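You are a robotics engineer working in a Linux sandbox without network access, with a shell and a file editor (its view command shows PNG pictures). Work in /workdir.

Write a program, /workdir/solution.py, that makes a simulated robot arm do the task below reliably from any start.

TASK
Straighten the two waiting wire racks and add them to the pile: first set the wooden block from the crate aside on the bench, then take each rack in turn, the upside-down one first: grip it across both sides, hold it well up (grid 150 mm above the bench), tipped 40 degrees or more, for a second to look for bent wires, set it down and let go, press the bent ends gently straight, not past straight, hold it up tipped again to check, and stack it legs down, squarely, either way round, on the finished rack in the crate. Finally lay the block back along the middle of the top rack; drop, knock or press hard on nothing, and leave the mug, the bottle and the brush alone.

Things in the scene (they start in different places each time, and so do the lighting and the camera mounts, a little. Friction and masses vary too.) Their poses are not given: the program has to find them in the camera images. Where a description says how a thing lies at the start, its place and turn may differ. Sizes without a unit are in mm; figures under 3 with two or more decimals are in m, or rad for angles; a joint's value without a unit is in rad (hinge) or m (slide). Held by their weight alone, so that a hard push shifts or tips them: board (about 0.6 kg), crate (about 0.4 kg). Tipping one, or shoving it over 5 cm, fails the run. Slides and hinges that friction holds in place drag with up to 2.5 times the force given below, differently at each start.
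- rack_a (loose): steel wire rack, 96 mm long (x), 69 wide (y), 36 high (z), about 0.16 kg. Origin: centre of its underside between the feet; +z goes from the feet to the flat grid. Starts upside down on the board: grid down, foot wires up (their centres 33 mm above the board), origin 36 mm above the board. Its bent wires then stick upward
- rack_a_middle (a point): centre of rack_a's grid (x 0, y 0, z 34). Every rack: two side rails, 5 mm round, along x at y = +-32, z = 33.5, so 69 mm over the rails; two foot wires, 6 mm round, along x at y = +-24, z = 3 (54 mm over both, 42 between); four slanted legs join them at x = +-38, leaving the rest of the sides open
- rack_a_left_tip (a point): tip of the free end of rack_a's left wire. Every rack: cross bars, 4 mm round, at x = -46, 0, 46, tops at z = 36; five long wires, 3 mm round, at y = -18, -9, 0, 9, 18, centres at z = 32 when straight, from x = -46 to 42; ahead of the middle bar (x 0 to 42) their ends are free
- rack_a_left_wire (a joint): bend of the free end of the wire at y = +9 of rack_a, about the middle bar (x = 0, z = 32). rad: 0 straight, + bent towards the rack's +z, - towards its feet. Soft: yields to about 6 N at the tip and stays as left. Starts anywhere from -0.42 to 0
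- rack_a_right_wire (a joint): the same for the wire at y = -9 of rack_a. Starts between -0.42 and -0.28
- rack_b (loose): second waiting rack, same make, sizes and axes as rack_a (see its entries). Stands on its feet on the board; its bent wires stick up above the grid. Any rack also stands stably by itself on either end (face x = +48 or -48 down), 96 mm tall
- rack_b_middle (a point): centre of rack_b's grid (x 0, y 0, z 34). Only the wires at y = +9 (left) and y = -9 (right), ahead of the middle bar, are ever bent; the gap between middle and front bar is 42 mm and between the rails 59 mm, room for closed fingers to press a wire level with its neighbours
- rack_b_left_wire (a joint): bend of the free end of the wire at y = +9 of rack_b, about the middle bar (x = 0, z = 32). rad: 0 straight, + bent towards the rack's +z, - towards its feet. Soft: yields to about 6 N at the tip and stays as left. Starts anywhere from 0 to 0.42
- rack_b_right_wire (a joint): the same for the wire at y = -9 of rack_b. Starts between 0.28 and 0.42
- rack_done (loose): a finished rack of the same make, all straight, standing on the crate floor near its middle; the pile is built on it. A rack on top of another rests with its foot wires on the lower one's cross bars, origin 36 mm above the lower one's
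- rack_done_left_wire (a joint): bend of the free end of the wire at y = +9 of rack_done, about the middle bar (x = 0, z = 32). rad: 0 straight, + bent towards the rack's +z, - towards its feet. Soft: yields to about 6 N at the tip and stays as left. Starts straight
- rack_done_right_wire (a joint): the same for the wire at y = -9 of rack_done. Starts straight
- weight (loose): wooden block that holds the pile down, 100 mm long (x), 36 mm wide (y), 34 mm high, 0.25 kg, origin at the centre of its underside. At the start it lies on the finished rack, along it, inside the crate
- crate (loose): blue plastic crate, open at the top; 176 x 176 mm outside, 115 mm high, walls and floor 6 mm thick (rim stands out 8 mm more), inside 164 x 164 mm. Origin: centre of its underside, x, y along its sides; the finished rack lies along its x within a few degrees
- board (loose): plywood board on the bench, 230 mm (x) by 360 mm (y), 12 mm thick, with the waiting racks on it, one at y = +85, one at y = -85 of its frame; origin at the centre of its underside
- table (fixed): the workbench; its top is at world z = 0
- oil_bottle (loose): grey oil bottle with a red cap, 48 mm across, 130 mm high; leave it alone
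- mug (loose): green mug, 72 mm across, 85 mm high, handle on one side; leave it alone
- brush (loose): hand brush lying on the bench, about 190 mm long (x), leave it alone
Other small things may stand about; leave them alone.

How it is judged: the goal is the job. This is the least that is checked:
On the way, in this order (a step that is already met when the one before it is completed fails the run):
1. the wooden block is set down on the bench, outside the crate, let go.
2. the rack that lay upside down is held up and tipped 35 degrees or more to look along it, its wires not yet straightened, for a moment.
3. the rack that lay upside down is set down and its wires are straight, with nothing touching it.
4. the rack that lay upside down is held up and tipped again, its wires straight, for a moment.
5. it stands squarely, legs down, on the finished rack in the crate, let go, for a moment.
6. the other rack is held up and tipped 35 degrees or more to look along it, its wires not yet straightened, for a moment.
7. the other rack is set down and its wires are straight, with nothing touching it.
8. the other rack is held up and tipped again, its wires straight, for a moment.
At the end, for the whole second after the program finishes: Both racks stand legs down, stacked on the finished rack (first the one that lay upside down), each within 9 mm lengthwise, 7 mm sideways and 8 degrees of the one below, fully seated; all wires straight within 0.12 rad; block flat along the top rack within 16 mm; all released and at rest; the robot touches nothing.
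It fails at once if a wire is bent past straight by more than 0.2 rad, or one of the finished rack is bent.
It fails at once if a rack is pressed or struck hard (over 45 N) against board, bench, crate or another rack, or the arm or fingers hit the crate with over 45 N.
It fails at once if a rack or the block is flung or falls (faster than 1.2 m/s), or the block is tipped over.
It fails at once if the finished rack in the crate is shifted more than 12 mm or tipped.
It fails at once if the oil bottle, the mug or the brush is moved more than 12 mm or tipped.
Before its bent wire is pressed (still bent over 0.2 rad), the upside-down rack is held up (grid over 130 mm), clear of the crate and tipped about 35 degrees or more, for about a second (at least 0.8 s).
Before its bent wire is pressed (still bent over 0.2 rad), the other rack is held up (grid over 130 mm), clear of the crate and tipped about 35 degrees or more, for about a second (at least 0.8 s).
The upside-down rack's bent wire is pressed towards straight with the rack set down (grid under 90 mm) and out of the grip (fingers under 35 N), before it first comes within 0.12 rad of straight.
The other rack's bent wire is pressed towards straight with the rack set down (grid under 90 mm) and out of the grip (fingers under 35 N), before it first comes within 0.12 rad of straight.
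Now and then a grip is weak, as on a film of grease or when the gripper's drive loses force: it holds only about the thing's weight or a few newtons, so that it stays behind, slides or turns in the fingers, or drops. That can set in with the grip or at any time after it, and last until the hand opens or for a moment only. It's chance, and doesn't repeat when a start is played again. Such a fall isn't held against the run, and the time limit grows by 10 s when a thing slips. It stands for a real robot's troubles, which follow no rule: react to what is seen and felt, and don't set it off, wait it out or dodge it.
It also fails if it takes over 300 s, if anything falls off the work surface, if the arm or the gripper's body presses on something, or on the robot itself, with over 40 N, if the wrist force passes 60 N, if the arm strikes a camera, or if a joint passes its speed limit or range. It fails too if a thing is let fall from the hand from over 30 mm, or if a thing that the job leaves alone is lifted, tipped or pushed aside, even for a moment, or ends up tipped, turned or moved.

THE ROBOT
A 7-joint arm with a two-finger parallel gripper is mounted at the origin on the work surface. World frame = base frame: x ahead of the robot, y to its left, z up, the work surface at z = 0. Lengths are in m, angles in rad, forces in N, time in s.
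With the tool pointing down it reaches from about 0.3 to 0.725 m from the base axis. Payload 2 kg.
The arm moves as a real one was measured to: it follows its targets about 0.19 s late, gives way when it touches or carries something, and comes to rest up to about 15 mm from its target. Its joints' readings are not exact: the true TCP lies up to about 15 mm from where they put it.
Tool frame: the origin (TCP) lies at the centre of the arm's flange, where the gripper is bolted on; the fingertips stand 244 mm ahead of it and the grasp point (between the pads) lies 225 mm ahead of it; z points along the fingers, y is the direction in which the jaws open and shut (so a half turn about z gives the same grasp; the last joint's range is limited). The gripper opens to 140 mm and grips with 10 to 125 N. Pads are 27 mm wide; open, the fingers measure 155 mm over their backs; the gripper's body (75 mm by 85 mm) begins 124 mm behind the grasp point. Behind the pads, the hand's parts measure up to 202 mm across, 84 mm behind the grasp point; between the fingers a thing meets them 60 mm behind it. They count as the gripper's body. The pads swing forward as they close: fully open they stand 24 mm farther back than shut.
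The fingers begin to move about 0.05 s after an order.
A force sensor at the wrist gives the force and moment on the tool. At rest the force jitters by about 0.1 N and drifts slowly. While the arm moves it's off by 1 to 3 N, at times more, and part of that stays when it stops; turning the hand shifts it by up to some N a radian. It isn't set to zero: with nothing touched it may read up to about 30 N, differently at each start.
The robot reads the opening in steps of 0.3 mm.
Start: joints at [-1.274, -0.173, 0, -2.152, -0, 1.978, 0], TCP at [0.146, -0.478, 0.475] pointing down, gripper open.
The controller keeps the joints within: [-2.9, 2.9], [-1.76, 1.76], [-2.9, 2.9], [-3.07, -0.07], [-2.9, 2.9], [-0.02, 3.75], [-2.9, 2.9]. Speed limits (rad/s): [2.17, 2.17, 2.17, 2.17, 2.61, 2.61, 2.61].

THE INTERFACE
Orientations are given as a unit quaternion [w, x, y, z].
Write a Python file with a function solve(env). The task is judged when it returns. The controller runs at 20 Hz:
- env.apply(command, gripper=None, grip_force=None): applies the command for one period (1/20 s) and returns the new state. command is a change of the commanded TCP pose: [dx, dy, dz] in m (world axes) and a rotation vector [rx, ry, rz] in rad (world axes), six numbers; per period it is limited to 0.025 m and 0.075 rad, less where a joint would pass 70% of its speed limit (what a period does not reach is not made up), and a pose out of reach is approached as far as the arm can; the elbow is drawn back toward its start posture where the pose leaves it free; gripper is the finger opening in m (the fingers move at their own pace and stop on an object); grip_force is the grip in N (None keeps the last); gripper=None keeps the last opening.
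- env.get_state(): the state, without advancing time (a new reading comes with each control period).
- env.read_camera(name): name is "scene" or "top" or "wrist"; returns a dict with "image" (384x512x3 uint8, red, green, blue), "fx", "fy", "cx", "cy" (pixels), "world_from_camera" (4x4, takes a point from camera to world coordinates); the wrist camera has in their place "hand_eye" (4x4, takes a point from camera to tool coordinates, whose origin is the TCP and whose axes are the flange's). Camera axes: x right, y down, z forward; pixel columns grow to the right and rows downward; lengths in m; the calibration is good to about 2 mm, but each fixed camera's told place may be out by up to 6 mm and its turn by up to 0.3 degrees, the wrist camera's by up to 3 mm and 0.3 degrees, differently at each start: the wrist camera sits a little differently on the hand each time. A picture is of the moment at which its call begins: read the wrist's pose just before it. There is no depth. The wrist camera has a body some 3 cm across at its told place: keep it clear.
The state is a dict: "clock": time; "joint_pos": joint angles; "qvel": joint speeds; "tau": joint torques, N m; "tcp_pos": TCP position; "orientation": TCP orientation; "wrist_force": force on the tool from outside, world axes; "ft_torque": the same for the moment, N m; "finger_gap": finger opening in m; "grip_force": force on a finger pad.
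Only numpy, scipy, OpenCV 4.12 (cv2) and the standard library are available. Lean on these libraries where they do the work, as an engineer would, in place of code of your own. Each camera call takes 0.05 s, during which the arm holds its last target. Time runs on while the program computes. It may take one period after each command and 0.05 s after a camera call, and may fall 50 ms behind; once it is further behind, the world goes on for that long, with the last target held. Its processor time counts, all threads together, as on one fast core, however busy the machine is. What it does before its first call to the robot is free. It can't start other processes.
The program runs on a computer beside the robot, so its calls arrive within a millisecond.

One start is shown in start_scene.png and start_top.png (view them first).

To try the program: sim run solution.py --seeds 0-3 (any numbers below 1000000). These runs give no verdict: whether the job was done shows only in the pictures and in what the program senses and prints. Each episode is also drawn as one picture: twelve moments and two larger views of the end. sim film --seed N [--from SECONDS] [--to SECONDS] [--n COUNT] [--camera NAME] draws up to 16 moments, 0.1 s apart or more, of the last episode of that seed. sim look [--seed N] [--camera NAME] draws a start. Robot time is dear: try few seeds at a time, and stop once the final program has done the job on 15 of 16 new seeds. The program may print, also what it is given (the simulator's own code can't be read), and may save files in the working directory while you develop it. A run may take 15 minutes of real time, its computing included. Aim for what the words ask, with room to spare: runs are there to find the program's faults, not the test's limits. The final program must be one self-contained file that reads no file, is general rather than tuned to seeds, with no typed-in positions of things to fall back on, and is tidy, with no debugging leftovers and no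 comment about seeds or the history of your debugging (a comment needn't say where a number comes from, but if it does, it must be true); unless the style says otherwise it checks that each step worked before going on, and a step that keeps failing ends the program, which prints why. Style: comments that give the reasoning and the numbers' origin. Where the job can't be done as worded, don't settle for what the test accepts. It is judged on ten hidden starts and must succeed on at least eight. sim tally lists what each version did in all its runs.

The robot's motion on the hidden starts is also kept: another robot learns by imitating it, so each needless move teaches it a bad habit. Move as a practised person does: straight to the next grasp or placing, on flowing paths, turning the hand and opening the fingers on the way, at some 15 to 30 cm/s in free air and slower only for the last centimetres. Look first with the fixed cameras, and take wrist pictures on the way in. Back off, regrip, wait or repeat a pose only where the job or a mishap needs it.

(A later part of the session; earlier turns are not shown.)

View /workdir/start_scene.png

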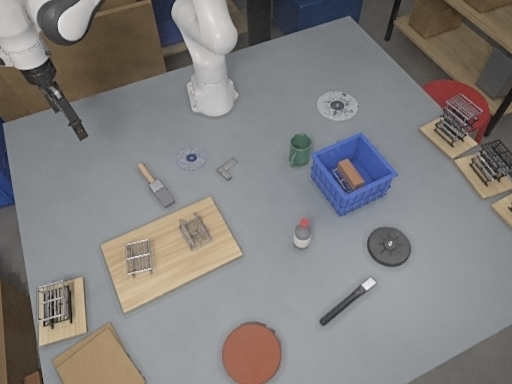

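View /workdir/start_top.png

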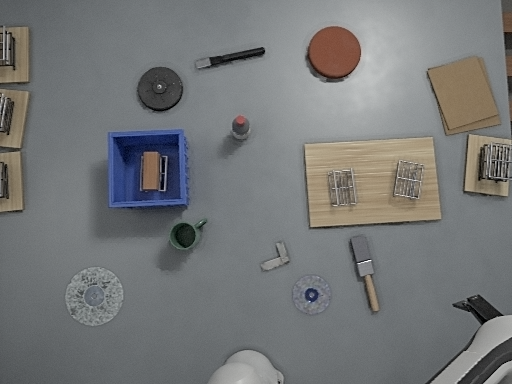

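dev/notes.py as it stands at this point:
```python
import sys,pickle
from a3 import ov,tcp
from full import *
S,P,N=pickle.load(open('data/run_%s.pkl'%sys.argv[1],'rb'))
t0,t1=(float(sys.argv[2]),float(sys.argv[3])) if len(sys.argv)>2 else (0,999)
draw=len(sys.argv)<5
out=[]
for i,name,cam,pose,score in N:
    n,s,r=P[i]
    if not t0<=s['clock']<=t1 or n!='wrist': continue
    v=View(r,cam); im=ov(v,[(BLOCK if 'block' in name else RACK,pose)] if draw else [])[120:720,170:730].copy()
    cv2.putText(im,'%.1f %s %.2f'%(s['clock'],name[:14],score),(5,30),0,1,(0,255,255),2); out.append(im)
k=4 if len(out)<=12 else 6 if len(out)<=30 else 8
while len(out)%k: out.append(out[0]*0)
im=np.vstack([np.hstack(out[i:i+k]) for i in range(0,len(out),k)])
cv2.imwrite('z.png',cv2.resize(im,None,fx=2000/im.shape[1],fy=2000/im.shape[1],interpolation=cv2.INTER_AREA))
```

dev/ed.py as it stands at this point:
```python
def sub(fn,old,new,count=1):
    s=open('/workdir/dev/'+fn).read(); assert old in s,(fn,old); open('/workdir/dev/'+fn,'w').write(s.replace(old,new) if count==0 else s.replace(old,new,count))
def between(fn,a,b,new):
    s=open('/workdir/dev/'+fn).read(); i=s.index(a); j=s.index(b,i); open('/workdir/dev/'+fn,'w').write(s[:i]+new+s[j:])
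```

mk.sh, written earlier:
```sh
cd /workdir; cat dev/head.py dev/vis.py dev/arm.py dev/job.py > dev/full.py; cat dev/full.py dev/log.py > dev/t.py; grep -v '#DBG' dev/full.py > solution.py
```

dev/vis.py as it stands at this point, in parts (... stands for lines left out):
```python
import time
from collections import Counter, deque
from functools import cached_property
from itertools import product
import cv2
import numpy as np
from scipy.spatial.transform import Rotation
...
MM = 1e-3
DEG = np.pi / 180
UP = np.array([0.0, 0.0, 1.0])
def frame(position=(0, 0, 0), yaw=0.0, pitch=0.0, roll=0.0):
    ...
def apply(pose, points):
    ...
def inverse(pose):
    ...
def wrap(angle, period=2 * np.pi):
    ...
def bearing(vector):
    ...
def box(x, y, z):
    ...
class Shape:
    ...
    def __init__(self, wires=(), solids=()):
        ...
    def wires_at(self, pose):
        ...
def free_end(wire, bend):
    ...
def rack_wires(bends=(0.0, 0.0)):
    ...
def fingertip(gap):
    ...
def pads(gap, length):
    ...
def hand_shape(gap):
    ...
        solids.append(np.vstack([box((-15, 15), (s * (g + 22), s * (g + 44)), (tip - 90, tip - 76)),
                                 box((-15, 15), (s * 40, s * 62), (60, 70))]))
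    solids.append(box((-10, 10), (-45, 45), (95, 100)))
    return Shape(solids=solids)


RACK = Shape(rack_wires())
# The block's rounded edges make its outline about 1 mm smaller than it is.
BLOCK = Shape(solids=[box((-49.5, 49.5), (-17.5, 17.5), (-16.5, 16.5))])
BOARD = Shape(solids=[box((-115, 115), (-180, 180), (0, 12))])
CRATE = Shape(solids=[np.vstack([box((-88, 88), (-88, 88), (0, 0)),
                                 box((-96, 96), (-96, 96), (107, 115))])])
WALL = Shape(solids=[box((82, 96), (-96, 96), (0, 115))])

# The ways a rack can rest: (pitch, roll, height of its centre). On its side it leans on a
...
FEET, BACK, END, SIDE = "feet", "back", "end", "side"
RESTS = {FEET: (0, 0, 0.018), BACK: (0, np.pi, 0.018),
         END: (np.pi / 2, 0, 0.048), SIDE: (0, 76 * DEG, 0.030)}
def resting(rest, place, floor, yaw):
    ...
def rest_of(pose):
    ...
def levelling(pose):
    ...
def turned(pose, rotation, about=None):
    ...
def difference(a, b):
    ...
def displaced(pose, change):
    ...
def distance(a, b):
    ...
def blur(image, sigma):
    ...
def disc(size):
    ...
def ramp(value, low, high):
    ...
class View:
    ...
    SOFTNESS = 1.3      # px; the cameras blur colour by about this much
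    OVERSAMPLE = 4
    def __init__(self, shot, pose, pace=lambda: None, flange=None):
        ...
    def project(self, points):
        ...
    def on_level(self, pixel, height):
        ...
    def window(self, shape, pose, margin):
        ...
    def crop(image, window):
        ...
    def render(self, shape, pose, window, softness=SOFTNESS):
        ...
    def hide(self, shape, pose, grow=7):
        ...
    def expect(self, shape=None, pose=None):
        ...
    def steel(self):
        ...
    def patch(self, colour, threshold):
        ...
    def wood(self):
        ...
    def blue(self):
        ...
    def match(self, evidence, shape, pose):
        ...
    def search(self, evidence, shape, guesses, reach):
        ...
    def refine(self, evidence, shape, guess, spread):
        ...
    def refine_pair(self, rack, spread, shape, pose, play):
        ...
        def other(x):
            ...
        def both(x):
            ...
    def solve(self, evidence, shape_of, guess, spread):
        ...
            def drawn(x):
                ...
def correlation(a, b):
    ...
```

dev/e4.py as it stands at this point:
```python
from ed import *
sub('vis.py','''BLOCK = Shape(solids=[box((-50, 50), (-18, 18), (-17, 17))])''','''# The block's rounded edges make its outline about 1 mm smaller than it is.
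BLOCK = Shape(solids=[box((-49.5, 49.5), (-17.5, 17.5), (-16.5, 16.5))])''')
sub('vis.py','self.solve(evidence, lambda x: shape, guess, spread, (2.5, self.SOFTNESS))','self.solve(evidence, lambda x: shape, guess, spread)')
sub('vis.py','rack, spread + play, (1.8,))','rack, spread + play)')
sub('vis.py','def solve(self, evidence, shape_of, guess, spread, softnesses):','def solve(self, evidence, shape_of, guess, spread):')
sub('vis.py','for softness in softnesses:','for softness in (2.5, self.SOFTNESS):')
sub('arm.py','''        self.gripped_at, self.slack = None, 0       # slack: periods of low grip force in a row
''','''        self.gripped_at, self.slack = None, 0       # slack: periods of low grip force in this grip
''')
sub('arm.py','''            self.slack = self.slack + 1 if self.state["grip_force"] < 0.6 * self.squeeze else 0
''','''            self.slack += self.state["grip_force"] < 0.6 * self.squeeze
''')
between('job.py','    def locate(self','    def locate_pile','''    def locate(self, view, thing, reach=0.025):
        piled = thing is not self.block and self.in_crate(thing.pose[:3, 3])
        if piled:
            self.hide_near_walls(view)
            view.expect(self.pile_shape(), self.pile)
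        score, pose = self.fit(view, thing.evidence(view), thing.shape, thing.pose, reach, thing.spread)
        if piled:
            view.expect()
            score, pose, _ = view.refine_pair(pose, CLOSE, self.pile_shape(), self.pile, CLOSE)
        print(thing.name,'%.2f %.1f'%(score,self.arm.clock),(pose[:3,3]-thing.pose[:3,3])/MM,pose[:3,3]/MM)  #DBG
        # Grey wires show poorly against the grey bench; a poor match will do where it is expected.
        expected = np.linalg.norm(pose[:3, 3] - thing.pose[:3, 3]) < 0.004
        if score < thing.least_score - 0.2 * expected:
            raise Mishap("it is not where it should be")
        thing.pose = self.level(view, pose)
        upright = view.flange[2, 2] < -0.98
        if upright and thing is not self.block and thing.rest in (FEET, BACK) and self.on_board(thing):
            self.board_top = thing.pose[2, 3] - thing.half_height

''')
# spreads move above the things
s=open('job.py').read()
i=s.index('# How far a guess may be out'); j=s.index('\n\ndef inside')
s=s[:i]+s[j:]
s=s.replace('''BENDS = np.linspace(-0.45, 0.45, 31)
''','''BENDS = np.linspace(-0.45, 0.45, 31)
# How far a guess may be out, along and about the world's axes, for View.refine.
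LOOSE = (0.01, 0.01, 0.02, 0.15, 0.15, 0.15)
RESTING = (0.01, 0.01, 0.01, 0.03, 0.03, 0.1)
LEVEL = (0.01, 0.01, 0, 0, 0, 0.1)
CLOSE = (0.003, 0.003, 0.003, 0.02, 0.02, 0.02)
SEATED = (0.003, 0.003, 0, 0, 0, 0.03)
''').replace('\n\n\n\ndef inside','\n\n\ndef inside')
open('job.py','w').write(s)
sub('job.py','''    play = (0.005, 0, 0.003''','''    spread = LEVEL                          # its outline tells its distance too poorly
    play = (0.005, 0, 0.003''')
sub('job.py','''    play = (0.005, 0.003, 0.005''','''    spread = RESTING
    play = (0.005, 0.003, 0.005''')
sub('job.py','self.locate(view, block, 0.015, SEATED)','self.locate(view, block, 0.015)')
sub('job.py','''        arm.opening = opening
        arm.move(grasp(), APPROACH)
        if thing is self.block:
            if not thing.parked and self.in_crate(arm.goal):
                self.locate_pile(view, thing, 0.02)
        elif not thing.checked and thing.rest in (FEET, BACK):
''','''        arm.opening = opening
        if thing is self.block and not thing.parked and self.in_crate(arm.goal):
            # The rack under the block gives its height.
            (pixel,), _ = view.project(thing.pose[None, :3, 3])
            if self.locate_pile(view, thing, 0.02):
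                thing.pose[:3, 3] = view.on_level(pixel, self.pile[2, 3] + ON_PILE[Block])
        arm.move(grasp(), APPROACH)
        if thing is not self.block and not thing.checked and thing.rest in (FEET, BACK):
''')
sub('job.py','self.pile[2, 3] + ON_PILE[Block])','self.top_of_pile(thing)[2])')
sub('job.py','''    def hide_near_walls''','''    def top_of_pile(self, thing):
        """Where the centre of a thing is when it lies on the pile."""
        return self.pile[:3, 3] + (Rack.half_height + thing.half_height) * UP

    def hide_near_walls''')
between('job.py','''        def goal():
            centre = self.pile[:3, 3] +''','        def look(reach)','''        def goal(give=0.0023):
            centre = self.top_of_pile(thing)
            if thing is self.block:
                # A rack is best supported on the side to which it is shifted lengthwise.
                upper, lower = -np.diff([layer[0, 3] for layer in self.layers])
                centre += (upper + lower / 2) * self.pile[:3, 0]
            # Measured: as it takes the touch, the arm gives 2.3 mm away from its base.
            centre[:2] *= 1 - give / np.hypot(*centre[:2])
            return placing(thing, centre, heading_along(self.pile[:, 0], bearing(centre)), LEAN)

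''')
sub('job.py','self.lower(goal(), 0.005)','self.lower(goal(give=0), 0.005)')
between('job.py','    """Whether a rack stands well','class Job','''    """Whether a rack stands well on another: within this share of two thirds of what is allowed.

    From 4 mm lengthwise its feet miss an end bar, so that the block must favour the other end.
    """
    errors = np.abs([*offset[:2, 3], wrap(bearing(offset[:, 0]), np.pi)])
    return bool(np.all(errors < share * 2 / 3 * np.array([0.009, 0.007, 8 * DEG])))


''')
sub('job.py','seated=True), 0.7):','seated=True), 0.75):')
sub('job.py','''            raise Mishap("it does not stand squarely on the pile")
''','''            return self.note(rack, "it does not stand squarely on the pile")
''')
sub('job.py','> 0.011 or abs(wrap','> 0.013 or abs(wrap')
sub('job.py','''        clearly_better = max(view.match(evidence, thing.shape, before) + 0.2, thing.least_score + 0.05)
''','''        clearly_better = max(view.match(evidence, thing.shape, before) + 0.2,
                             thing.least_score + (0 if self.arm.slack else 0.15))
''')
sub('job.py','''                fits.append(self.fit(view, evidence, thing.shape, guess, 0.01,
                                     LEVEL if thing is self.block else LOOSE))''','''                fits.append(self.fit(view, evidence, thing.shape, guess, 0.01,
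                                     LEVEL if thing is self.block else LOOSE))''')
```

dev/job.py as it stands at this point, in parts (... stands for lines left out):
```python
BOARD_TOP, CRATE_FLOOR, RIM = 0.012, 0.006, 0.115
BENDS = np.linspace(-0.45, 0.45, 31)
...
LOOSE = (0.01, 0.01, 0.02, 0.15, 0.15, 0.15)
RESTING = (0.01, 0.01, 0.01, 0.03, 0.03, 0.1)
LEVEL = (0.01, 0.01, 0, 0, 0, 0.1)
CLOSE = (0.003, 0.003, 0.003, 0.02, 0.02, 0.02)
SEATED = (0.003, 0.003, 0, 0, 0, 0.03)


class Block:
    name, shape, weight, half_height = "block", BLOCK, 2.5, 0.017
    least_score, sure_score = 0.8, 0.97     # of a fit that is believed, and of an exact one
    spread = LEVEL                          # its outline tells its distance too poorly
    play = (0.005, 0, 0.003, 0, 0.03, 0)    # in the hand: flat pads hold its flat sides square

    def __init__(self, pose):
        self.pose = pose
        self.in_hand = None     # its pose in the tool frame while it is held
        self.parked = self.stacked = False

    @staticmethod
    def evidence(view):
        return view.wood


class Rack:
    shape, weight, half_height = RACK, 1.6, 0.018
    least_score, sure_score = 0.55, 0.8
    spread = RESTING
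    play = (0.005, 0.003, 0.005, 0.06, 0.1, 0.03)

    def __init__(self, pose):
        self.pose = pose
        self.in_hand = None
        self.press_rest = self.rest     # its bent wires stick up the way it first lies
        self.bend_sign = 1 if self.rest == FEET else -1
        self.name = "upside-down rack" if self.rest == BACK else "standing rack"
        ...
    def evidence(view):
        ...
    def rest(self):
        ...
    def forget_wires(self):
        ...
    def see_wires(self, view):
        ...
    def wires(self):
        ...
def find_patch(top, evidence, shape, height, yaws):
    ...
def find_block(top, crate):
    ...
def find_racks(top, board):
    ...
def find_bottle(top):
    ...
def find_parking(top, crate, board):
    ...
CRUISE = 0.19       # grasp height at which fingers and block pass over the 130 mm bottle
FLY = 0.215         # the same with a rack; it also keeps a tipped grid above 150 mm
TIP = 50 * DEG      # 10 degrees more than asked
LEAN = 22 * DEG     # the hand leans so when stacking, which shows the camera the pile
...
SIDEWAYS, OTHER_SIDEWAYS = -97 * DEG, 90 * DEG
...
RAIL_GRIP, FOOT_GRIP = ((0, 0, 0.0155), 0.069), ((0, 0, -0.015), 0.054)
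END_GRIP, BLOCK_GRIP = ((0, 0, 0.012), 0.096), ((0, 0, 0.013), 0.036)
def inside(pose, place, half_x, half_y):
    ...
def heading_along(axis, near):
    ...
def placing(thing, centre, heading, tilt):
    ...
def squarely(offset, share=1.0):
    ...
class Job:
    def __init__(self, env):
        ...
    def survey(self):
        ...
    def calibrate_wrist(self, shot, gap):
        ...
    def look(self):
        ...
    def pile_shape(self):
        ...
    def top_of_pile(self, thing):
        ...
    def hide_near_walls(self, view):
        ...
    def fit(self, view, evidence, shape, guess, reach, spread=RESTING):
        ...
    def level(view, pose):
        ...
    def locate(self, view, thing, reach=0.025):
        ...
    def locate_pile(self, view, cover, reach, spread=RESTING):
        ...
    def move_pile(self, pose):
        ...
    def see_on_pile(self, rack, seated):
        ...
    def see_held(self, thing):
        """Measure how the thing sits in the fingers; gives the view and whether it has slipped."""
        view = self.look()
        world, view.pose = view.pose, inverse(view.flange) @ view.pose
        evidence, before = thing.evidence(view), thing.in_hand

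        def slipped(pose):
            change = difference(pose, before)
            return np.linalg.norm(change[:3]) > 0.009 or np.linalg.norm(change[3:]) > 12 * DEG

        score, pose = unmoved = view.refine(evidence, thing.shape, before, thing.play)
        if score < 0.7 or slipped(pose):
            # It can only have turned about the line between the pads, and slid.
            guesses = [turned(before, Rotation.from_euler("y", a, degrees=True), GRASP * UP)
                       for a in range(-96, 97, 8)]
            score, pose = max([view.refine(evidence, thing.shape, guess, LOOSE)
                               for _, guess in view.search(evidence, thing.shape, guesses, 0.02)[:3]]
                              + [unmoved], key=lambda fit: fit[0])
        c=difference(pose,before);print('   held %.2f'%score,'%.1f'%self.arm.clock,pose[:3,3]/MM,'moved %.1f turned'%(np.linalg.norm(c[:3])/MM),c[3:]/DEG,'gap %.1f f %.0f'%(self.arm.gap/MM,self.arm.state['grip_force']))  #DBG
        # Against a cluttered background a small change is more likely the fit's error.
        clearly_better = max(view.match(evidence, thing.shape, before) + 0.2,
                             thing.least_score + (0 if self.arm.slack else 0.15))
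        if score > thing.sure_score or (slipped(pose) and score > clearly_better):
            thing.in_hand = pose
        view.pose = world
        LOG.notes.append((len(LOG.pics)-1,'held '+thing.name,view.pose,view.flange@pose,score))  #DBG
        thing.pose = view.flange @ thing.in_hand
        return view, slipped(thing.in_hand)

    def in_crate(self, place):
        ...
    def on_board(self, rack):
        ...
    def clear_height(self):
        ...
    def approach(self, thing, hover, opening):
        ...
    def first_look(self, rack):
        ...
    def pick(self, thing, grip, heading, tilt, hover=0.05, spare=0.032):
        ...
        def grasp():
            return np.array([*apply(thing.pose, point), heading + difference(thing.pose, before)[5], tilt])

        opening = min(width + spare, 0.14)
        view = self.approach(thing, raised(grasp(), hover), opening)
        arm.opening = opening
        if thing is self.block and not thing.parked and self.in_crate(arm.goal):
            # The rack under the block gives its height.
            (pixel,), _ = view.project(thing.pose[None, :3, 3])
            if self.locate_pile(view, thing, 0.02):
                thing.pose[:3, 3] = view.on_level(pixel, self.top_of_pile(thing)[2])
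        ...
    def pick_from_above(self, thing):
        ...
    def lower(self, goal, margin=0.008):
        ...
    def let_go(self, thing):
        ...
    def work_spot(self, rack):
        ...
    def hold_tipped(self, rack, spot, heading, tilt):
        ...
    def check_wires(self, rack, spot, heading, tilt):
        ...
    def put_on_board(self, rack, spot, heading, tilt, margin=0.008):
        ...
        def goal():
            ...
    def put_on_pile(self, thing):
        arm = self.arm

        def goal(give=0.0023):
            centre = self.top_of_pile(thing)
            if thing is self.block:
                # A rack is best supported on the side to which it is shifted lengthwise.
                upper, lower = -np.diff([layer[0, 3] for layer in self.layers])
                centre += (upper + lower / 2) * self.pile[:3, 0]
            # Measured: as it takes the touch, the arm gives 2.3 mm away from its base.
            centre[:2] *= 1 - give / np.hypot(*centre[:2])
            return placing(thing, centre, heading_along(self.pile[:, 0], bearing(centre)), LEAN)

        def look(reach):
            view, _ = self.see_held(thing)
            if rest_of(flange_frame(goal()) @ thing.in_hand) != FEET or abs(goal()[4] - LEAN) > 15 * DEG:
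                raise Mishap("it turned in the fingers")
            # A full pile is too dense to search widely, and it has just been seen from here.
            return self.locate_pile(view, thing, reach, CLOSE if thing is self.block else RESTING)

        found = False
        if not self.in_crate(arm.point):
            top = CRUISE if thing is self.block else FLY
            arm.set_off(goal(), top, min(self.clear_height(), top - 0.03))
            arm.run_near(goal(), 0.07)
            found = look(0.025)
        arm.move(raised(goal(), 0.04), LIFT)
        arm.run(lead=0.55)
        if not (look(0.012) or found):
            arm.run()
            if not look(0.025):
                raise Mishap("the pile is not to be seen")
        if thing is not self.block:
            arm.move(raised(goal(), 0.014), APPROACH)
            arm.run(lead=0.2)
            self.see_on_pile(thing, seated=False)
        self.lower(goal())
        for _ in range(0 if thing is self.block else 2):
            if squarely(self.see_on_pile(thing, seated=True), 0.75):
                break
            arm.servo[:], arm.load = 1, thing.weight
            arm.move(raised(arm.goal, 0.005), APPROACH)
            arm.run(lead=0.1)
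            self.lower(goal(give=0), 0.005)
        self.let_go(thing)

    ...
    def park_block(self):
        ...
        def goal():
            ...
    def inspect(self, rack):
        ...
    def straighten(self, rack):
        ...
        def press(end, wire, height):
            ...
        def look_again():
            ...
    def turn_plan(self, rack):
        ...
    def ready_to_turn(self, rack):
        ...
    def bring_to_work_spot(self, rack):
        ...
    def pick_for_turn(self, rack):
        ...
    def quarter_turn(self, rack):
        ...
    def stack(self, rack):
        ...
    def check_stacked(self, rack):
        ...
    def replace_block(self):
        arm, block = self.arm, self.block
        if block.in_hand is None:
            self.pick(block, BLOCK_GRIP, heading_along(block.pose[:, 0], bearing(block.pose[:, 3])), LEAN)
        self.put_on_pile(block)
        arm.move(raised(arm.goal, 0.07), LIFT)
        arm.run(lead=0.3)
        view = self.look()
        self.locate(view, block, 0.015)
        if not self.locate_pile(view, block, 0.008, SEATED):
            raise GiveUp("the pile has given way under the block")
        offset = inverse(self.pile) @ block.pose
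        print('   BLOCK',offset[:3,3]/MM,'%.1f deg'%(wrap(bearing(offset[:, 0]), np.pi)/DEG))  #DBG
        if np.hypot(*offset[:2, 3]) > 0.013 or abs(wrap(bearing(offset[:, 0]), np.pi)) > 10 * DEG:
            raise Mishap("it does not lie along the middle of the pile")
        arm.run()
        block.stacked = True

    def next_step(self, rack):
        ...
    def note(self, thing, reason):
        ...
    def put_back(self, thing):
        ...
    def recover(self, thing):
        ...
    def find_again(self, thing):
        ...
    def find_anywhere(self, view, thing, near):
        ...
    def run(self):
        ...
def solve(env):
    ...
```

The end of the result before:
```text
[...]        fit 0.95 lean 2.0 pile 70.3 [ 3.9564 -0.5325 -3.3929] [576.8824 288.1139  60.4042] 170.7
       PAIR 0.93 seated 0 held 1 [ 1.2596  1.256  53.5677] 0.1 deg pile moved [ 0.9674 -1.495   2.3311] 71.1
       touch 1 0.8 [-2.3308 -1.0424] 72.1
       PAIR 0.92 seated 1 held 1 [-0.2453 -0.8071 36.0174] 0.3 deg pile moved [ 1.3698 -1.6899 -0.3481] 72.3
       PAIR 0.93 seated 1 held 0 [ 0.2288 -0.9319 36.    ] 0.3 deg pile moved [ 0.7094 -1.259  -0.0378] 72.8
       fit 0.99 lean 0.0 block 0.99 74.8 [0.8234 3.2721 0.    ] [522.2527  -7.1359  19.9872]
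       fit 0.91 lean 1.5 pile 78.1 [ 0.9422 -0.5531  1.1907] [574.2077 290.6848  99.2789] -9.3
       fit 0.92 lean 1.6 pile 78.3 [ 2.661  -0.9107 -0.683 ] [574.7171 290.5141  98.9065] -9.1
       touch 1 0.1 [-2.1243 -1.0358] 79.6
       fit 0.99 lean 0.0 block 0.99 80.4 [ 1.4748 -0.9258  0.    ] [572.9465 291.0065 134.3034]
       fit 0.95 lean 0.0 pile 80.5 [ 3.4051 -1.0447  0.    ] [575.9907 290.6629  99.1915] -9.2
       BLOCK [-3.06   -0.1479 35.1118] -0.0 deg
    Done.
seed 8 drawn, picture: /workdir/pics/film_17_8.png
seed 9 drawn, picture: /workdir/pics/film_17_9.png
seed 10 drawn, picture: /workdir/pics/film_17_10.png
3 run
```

```bash
cd /workdir && cp data/run_293.pkl data/run_s8a.pkl; cp data/run_7268.pkl data/run_s9a.pkl; cp data/run_4706.pkl data/run_s10a.pkl; cat > dev/grips.py <<'E'
import pickle,sys,numpy as np
for tag in sys.argv[1:]:
    steps=pickle.load(open(f'data/run_{tag}.pkl','rb'))[0]
    run=[]
    for s in steps:
        c,g,f,st=s[:4]
        gap=st['finger_gap'];gf=st['grip_force']
        if g is not None and gap-g>0.015 and gap>0.02 and f==40 and (run or gf>30): run.append((st['clock'],gap*1e3,gf,st['tcp_pos'][2]*1e3))
        elif run:
            q=np.array(run)[1:]
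            if len(q)>3 and (q[:,2].min()<34 or q[:,2].max()>45):
                k=np.argmax((q[:,2]<34)|(q[:,2]>45))
                print(tag,'grip %.1f-%.1f event at %.2f dz %.0f'%(q[0,0],q[-1,0],q[k,0],q[k,3]-q[0,3]),np.round(q[max(k-2,0):k+10,2]).astype(int))
            run=[]
E
python3 dev/grips.py s3d s4a s5a s6a s7a s8a s9a s10a; python3 dev/notes.py s9a 0 5; cp z.png z1.png; python3 dev/notes.py s9a 74 77; python3 -c "
import cv2,numpy as np
cv2.imwrite('z.png',np.vstack([cv2.imread('z1.png'),cv2.imread('z.png')]))"
```

View /workdir/z.png

```text
s3d grip 52.0-53.1 event at 52.15 dz -0 [41 41 32 13 11 11 11 10 10 10 10 10]
s3d grip 82.4-86.3 event at 84.00 dz 173 [40 38 48 47 47 47 47 47 47 47 47 47]
s4a grip 5.8-10.2 event at 10.05 dz -42 [41 41 47 45 44]
s4a grip 41.6-42.6 event at 41.75 dz 0 [43 42 32 11  8  8 47 47 47 47 47 47]
s6a grip 30.3-36.0 event at 30.65 dz 5 [41 35 32 43 43 43 43 43 43 43 43 43]
s6a grip 65.5-66.5 event at 65.60 dz -0 [41 41 25 20 19 46 45 45 45 45 45 45]
s7a grip 14.4-15.6 event at 14.60 dz -0 [40 40 13  7  7  7  6  6  6  6  6  6]
s7a grip 17.6-18.8 event at 17.75 dz -0 [40 40 13  8  8  7  7  7  7  7  7  7]
s9a grip 26.9-32.2 event at 27.55 dz 43 [41 40 23 46 46 46 46 46 46 46 46 46]
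s10a grip 64.5-72.3 event at 67.35 dz 157 [41 41 32 15 48 48 48 48 48 48 48 48]
```

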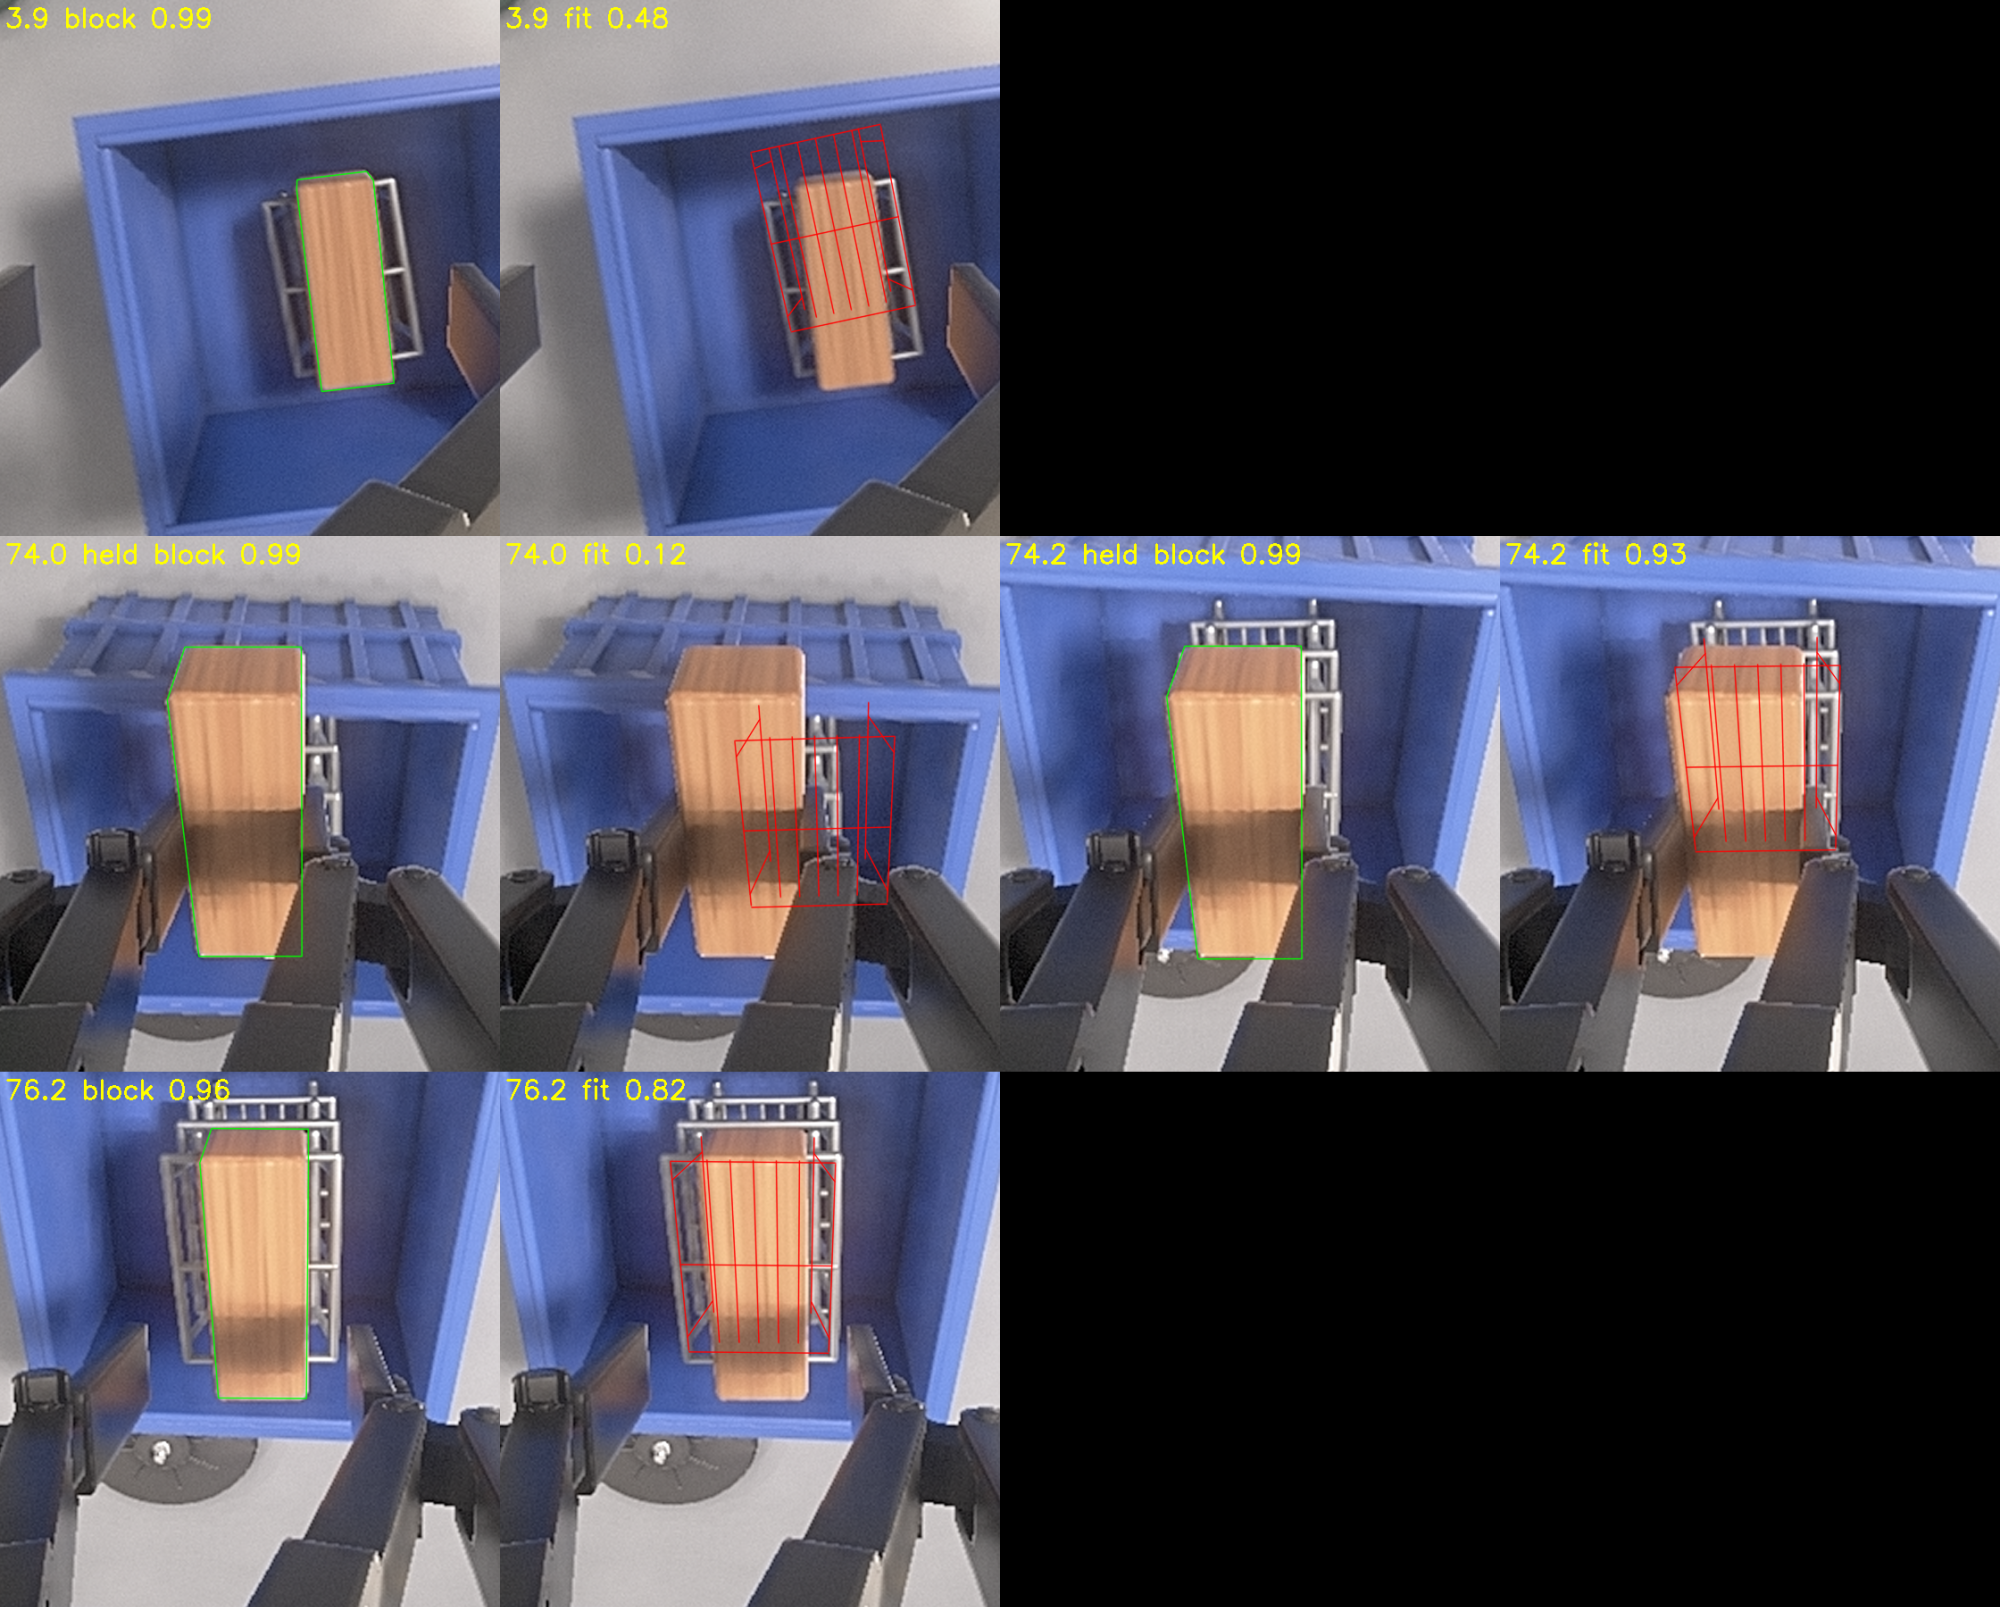

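```bash
cd /workdir && cat > dev/e5.py <<'E'
from ed import *
sub('vis.py','''# The block's rounded edges make its outline about 1 mm smaller than it is.
BLOCK = Shape(solids=[box((-49.5, 49.5), (-17.5, 17.5), (-16.5, 16.5))])''','''BLOCK = Shape(solids=[box((-50, 50), (-18, 18), (-17, 17))])''')
sub('job.py','''    spread = LEVEL                          # its outline tells its distance too poorly
    play = (0.005, 0, 0.003, 0, 0.03, 0)    # in the hand: flat pads hold its flat sides square
''','''    # At rest and in the hand. Its outline tells its distance too poorly to fit that.
    spread, play = LEVEL, (0.005, 0, 0, 0, 0, 0)
''')
sub('job.py','''    spread = RESTING
    play = (0.005, 0.003, 0.005, 0.06, 0.1, 0.03)
''','''    spread, play = RESTING, (0.005, 0.003, 0.005, 0.06, 0.1, 0.03)
''')
sub('job.py','if score < 0.7 or slipped(pose):','if score < thing.sure_score - 0.1 or self.arm.slack or slipped(pose):')
sub('job.py','''            if self.locate_pile(view, thing, 0.02):
''','''            self.move_pile(resting(FEET, thing.pose[:, 3], CRATE_FLOOR, bearing(thing.pose[:, 0])))
            if self.locate_pile(view, thing, 0.006):
''')
between('job.py','''            # A full pile is too dense''','''        if not self.in_crate(arm.point):''','''            # The block hides most of the pile, which is known from the last rack put on it.
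            return thing is self.block or self.locate_pile(view, thing, reach)

        found = False
''')
sub('job.py','self.locate_pile(view, block, 0.008, SEATED)','self.locate_pile(view, block, 0.005, SEATED)')
E
cd dev && python3 e5.py && cd .. && cat > dev/inject.py <<'E'

# ---- development only: drop things on purpose, to try the recovery ----
import json
_plans=json.load(open('/workdir/dev/plans.json')); _plan=_plans.pop(0); json.dump(_plans,open('/workdir/dev/plans.json','w'))
_apply=_Log.apply
_F=dict(until=-1,gap=0,since=None,step=None)
def _wrap(name):
    f=getattr(Job,name)
    def g(self,*a):
        _F['step']=name+':'+(a[0].name[0] if a else 'b'); print('STEP',_F['step'],'%.1f'%self.arm.clock); _F['job']=self; return f(self,*a)
    setattr(Job,name,g)
for _n in 'park_block replace_block inspect quarter_turn stack bring_to_work_spot straighten recover'.split(): _wrap(_n)
def _inj(s,c,gripper=None,grip_force=None):
    st=s.env.get_state(); t=st['clock']; job=_F.get('job')
    if job and job.arm.held_width:
        if _F['since'] is None: _F['since']=t
        if _plan and _plan[0][0]==_F['step'] and t-_F['since']>=_plan[0][1]:
            _F['until']=t+_plan[0][2]; _F['gap']=st['finger_gap']+0.008; print('INJECT',_plan.pop(0),'%.1f'%t,job.arm.point)
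    else: _F['since']=None
    if t<_F['until']: gripper=_F['gap']
    return _apply(s,c,gripper,grip_force)
_Log.apply=_inj
E
echo 'cat dev/t.py dev/inject.py > dev/ti.py' >> dev/mk.sh; sh dev/mk.sh
echo '[[["inspect:u",3.0,0.3],["inspect:s",2.5,0.3],["replace_block:b",1.2,0.3]]]' > dev/plans.json
sim run dev/ti.py --seeds 11 > r3.txt; grep -v -e "grasp err" -e "glance" r3.txt | grep -v "held 0\.[89].*moved [0-3]\."| cut -c1-220
```

```text
seed 11: ran (106.3 s)
  peaks (forces smoothed over 0.04 s; joint_speed as a share of its limit): {'wrist_N': 25.32, 'joint_speed': 0.59}
  printed:
    tag 10920
    survey [0.4603 0.2762] [array([ 0.5203, -0.3583]), array([ 0.5302, -0.1906])] [array([ 0.6824, -0.0662,  0.125 ])] [0.5196 0.0208 0.    ] [-2.8633  0.749  -1.9016]
    STEP park_block:b 0.5
       fit 0.98 lean 0.0 block 0.98 3.8 [18.2608 -4.3822  0.    ] [481.3263 279.9423  59.    ]
       fit 0.89 lean 1.3 pile 3.8 [-4.84   -0.338  -0.9316] [476.4863 279.6043  23.0684] -16.2
       touch 1 -0.3 [-1.047   0.1616] 9.2
    STEP inspect:u 9.4
       fit 0.95 lean 1.8 upside-down rack 0.95 12.1 [ 1.7247 -1.2277  2.6871] [ 528.5786 -369.6893   28.4393]
    INJECT ['inspect:u', 3.0, 0.3] 16.4 [ 0.4983 -0.3436  0.2145]
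    16.6 s, upside-down rack: it slipped in the fingers
    STEP recover:u 16.6
    16.9 s, upside-down rack: it slipped in the fingers
    STEP recover:u 16.9
       fit 0.60 lean 2.9    fit 0.93 lean 2.4    fit 0.28 lean 15.8    fit 0.62 lean 2.8    FOUND 0.93 back [ 531.34   -288.0638   29.5502] lean 2.4
    STEP inspect:u 19.4
       fit 0.89 lean 1.5 upside-down rack 0.89 22.6 [ 3.0171 -3.0617  0.3018] [ 533.2223 -285.3392   31.9184]
       held 0.76 27.9 [ -0.4185   0.4839 238.8003] moved 1.9 turned [-1.7441 -1.1814  0.7198] gap 51.5 f 41
       held 0.76 28.7 [ -0.9307   0.3536 237.6058] moved 3.1 turned [-1.7681 -0.9221  0.6989] gap 51.5 f 41
       hold: tip 50 grid z 195
       touch 1 1.6 [-1.6434  0.7657] 31.2
    STEP straighten:u 31.4
       fit 0.92 lean 2.3 upside-down rack 0.92 31.6 [-0.2178  0.4872 -2.1425] [ 484.5513 -333.4247   31.4123]
       wires 1 [0.33 0.39] [ 0.1583 -0.4437  1.963   3.6175]
       press: stop 0.4 gave 13.3 limit 19.8 force 20.2 lat [-1.3646 -1.5465] 34.5
       fit 0.94 lean 1.3 upside-down rack 0.94 35.2 [ 0.0248 -1.385  -0.651 ] [ 484.3632 -334.1748   30.8234]
       press: stop 1.1 gave 13.4 limit 22.6 force 22.9 lat [-1.3089 -1.3577] 38.1
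    STEP quarter_turn:u 38.9
       fit 0.97 lean 1.8 upside-down rack 0.97 40.0 [-4.9817 -0.2558 -2.4646] [ 479.2358 -334.2342   28.1427]
       hold: tip 52 grid z 183
       wires 1 [-0. -0.] [0. 0. 0. 0.]
       held 0.57 45.4 [  9.7406  -0.1986 248.8657] moved 3.3 turned [-2.3342  0.4238  2.7352] gap 51.5 f 41
       touch 1 2.5 [-0.7485  1.8912] 46.9
    STEP stack:u 47.0
       fit 0.75 lean 0.7 upside-down rack 0.75 49.0 [-11.2934   2.4714  -6.2538] [ 473.685  -333.464    56.9557]
       held 0.74 53.7 [  1.504    0.5045 244.3301] moved 4.3 turned [-0.3819  1.1369 -0.2417] gap 66.4 f 43
       fit 0.94 lean 2.8 pile 53.8 [ 2.9975 -1.7973 -0.9038] [477.6063 281.016   22.6471] -14.1
       fit 0.96 lean 1.9 pile 54.4 [ 6.6625 -0.169   0.0629] [475.4856 283.7316  23.6547] -14.1
       PAIR 0.93 seated 0 held 1 [-0.3504 -4.0493 53.4686] -0.0 deg pile moved [ 2.2722  1.7005 -0.2462] 55.1
       touch 1 3.6 [-1.924  -0.8151] 56.0
       PAIR 0.91 seated 1 held 1 [ 0.0705 -0.8106 36.0038] -0.2 deg pile moved [0.9959 0.7751 3.8827] 56.1
       PAIR 0.95 seated 1 held 0 [-0.9265 -1.0922 36.    ] -0.8 deg pile moved [0.8933 0.5806 0.1297] 56.5
    STEP inspect:s 56.5
       fit 0.97 lean 1.0 standing rack 0.97 59.5 [-0.3465  1.9961 -3.158 ] [ 542.5947 -196.5882   29.919 ]
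    INJECT ['inspect:s', 2.5, 0.3] 63.2 [ 0.5392 -0.1946  0.2154]
    63.4 s, standing rack: it slipped in the fingers
    STEP recover:s 63.4
    63.7 s, standing rack: it slipped in the fingers
    STEP recover:s 63.7
       fit 0.97 lean 1.9    fit 0.67 lean 1.0    fit 0.38 lean 6.9    fit 0.46 lean 0.9    FOUND 0.97 feet [ 510.927  -274.371    32.2095] lean 1.9
    STEP inspect:s 66.5
       fit 0.97 lean 1.8 standing rack 0.97 69.5 [ 0.297  -3.2503  1.5035] [ 509.2126 -273.5379   31.8607]
       hold: tip 49 grid z 216
       touch 1 2.2 [-1.2794  0.6709] 78.0
    STEP straighten:s 78.2
       fit 0.95 lean 1.8 standing rack 0.95 78.3 [ 0.2505  0.5308 -1.762 ] [ 513.8692 -272.9539   32.1173]
       wires 0 [0.09 0.39] [ 0.3478  3.5971  0.3919 -3.2586]
       press: stop -0.1 gave 15.5 limit 15.4 force 16.5 lat [1.1145 2.6439] 81.0
       fit 0.96 lean 2.2 standing rack 0.96 81.8 [ 1.1358 -0.1507 -0.7302] [ 514.5977 -272.7842   31.3865]
       press: stop -0.2 gave 4.5 limit 24.0 force 24.7 lat [-0.1296 -0.4306] 84.8
    STEP stack:s 85.5
       fit 0.97 lean 1.4 standing rack 0.97 86.2 [-0.9889 -1.4708 -0.9252] [ 512.8786 -272.987    30.7892]
       hold: tip 51 grid z 217
       wires 0 [0. 0.] [0. 0. 0. 0.]
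       held 0.79 92.6 [ -7.7543   0.475  239.7414] moved 0.8 turned [-0.1089 -0.443  -0.045 ] gap 66.7 f 41
       fit 0.96 lean 1.6 pile 92.7 [ 6.736  -1.3887 -1.4785] [476.0837 282.8299  61.0875] 164.1
       held 0.76 93.0 [ -7.9989   0.3975 238.56  ] moved 0.6 turned [-0.076  -0.1812 -0.1526] gap 66.7 f 41
       fit 0.94 lean 1.2 pile 93.2 [ 2.6633  0.3809 -0.5873] [474.3577 283.38    60.5361] 164.6
       PAIR 0.95 seated 0 held 1 [ 1.8369  2.0014 56.7888] -0.6 deg pile moved [0.6852 0.0058 0.1153] 93.9
       touch 1 2.9 [-2.6232 -1.1289] 94.8
       PAIR 0.92 seated 1 held 1 [-2.4335  0.5428 35.984 ] 0.2 deg pile moved [0.2822 0.9149 1.7617] 95.0
       PAIR 0.92 seated 1 held 0 [-2.3884  0.3585 36.    ] -0.1 deg pile moved [0.7288 0.1402 0.1357] 95.3
    STEP replace_block:b 95.3
       fit 0.99 lean 0.0 block 0.99 97.3 [0.8626 3.0186 0.    ] [521.5153  23.6353  16.6996]
    INJECT ['replace_block:b', 1.2, 0.3] 99.9 [0.5054 0.1042 0.1873]
    100.0 s, block: it slipped in the fingers
    STEP recover:b 100.0
    100.3 s, block: it slipped in the fingers
    STEP recover:b 100.3
       fit 0.67 lean 0.0    fit 0.67 lean 0.0    FOUND 0.67 feet [488.5609 152.0826  18.9934] lean 0.0
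       fit 0.71 lean 0.0    fit 0.69 lean 0.0    FOUND 0.71 feet [488.572  153.0273  18.9934] lean 0.0
       fit 0.67 lean 0.0    fit 0.64 lean 0.0    FOUND 0.67 feet [490.6486 152.9449  18.9934] lean 0.0
    Stopped: the block is nowhere to be seen
seed 11 drawn, picture: /workdir/pics/film_18_11.png
1 run
```

```bash
cd /workdir && cp data/run_10920.pkl data/run_s11i.pkl; python3 dev/notes.py s11i 99 110; sim film --seed 11 --from 16 --to 24 --n 12
```

View /workdir/z.png

```text
picture: /workdir/pics/part_1_11.png
```

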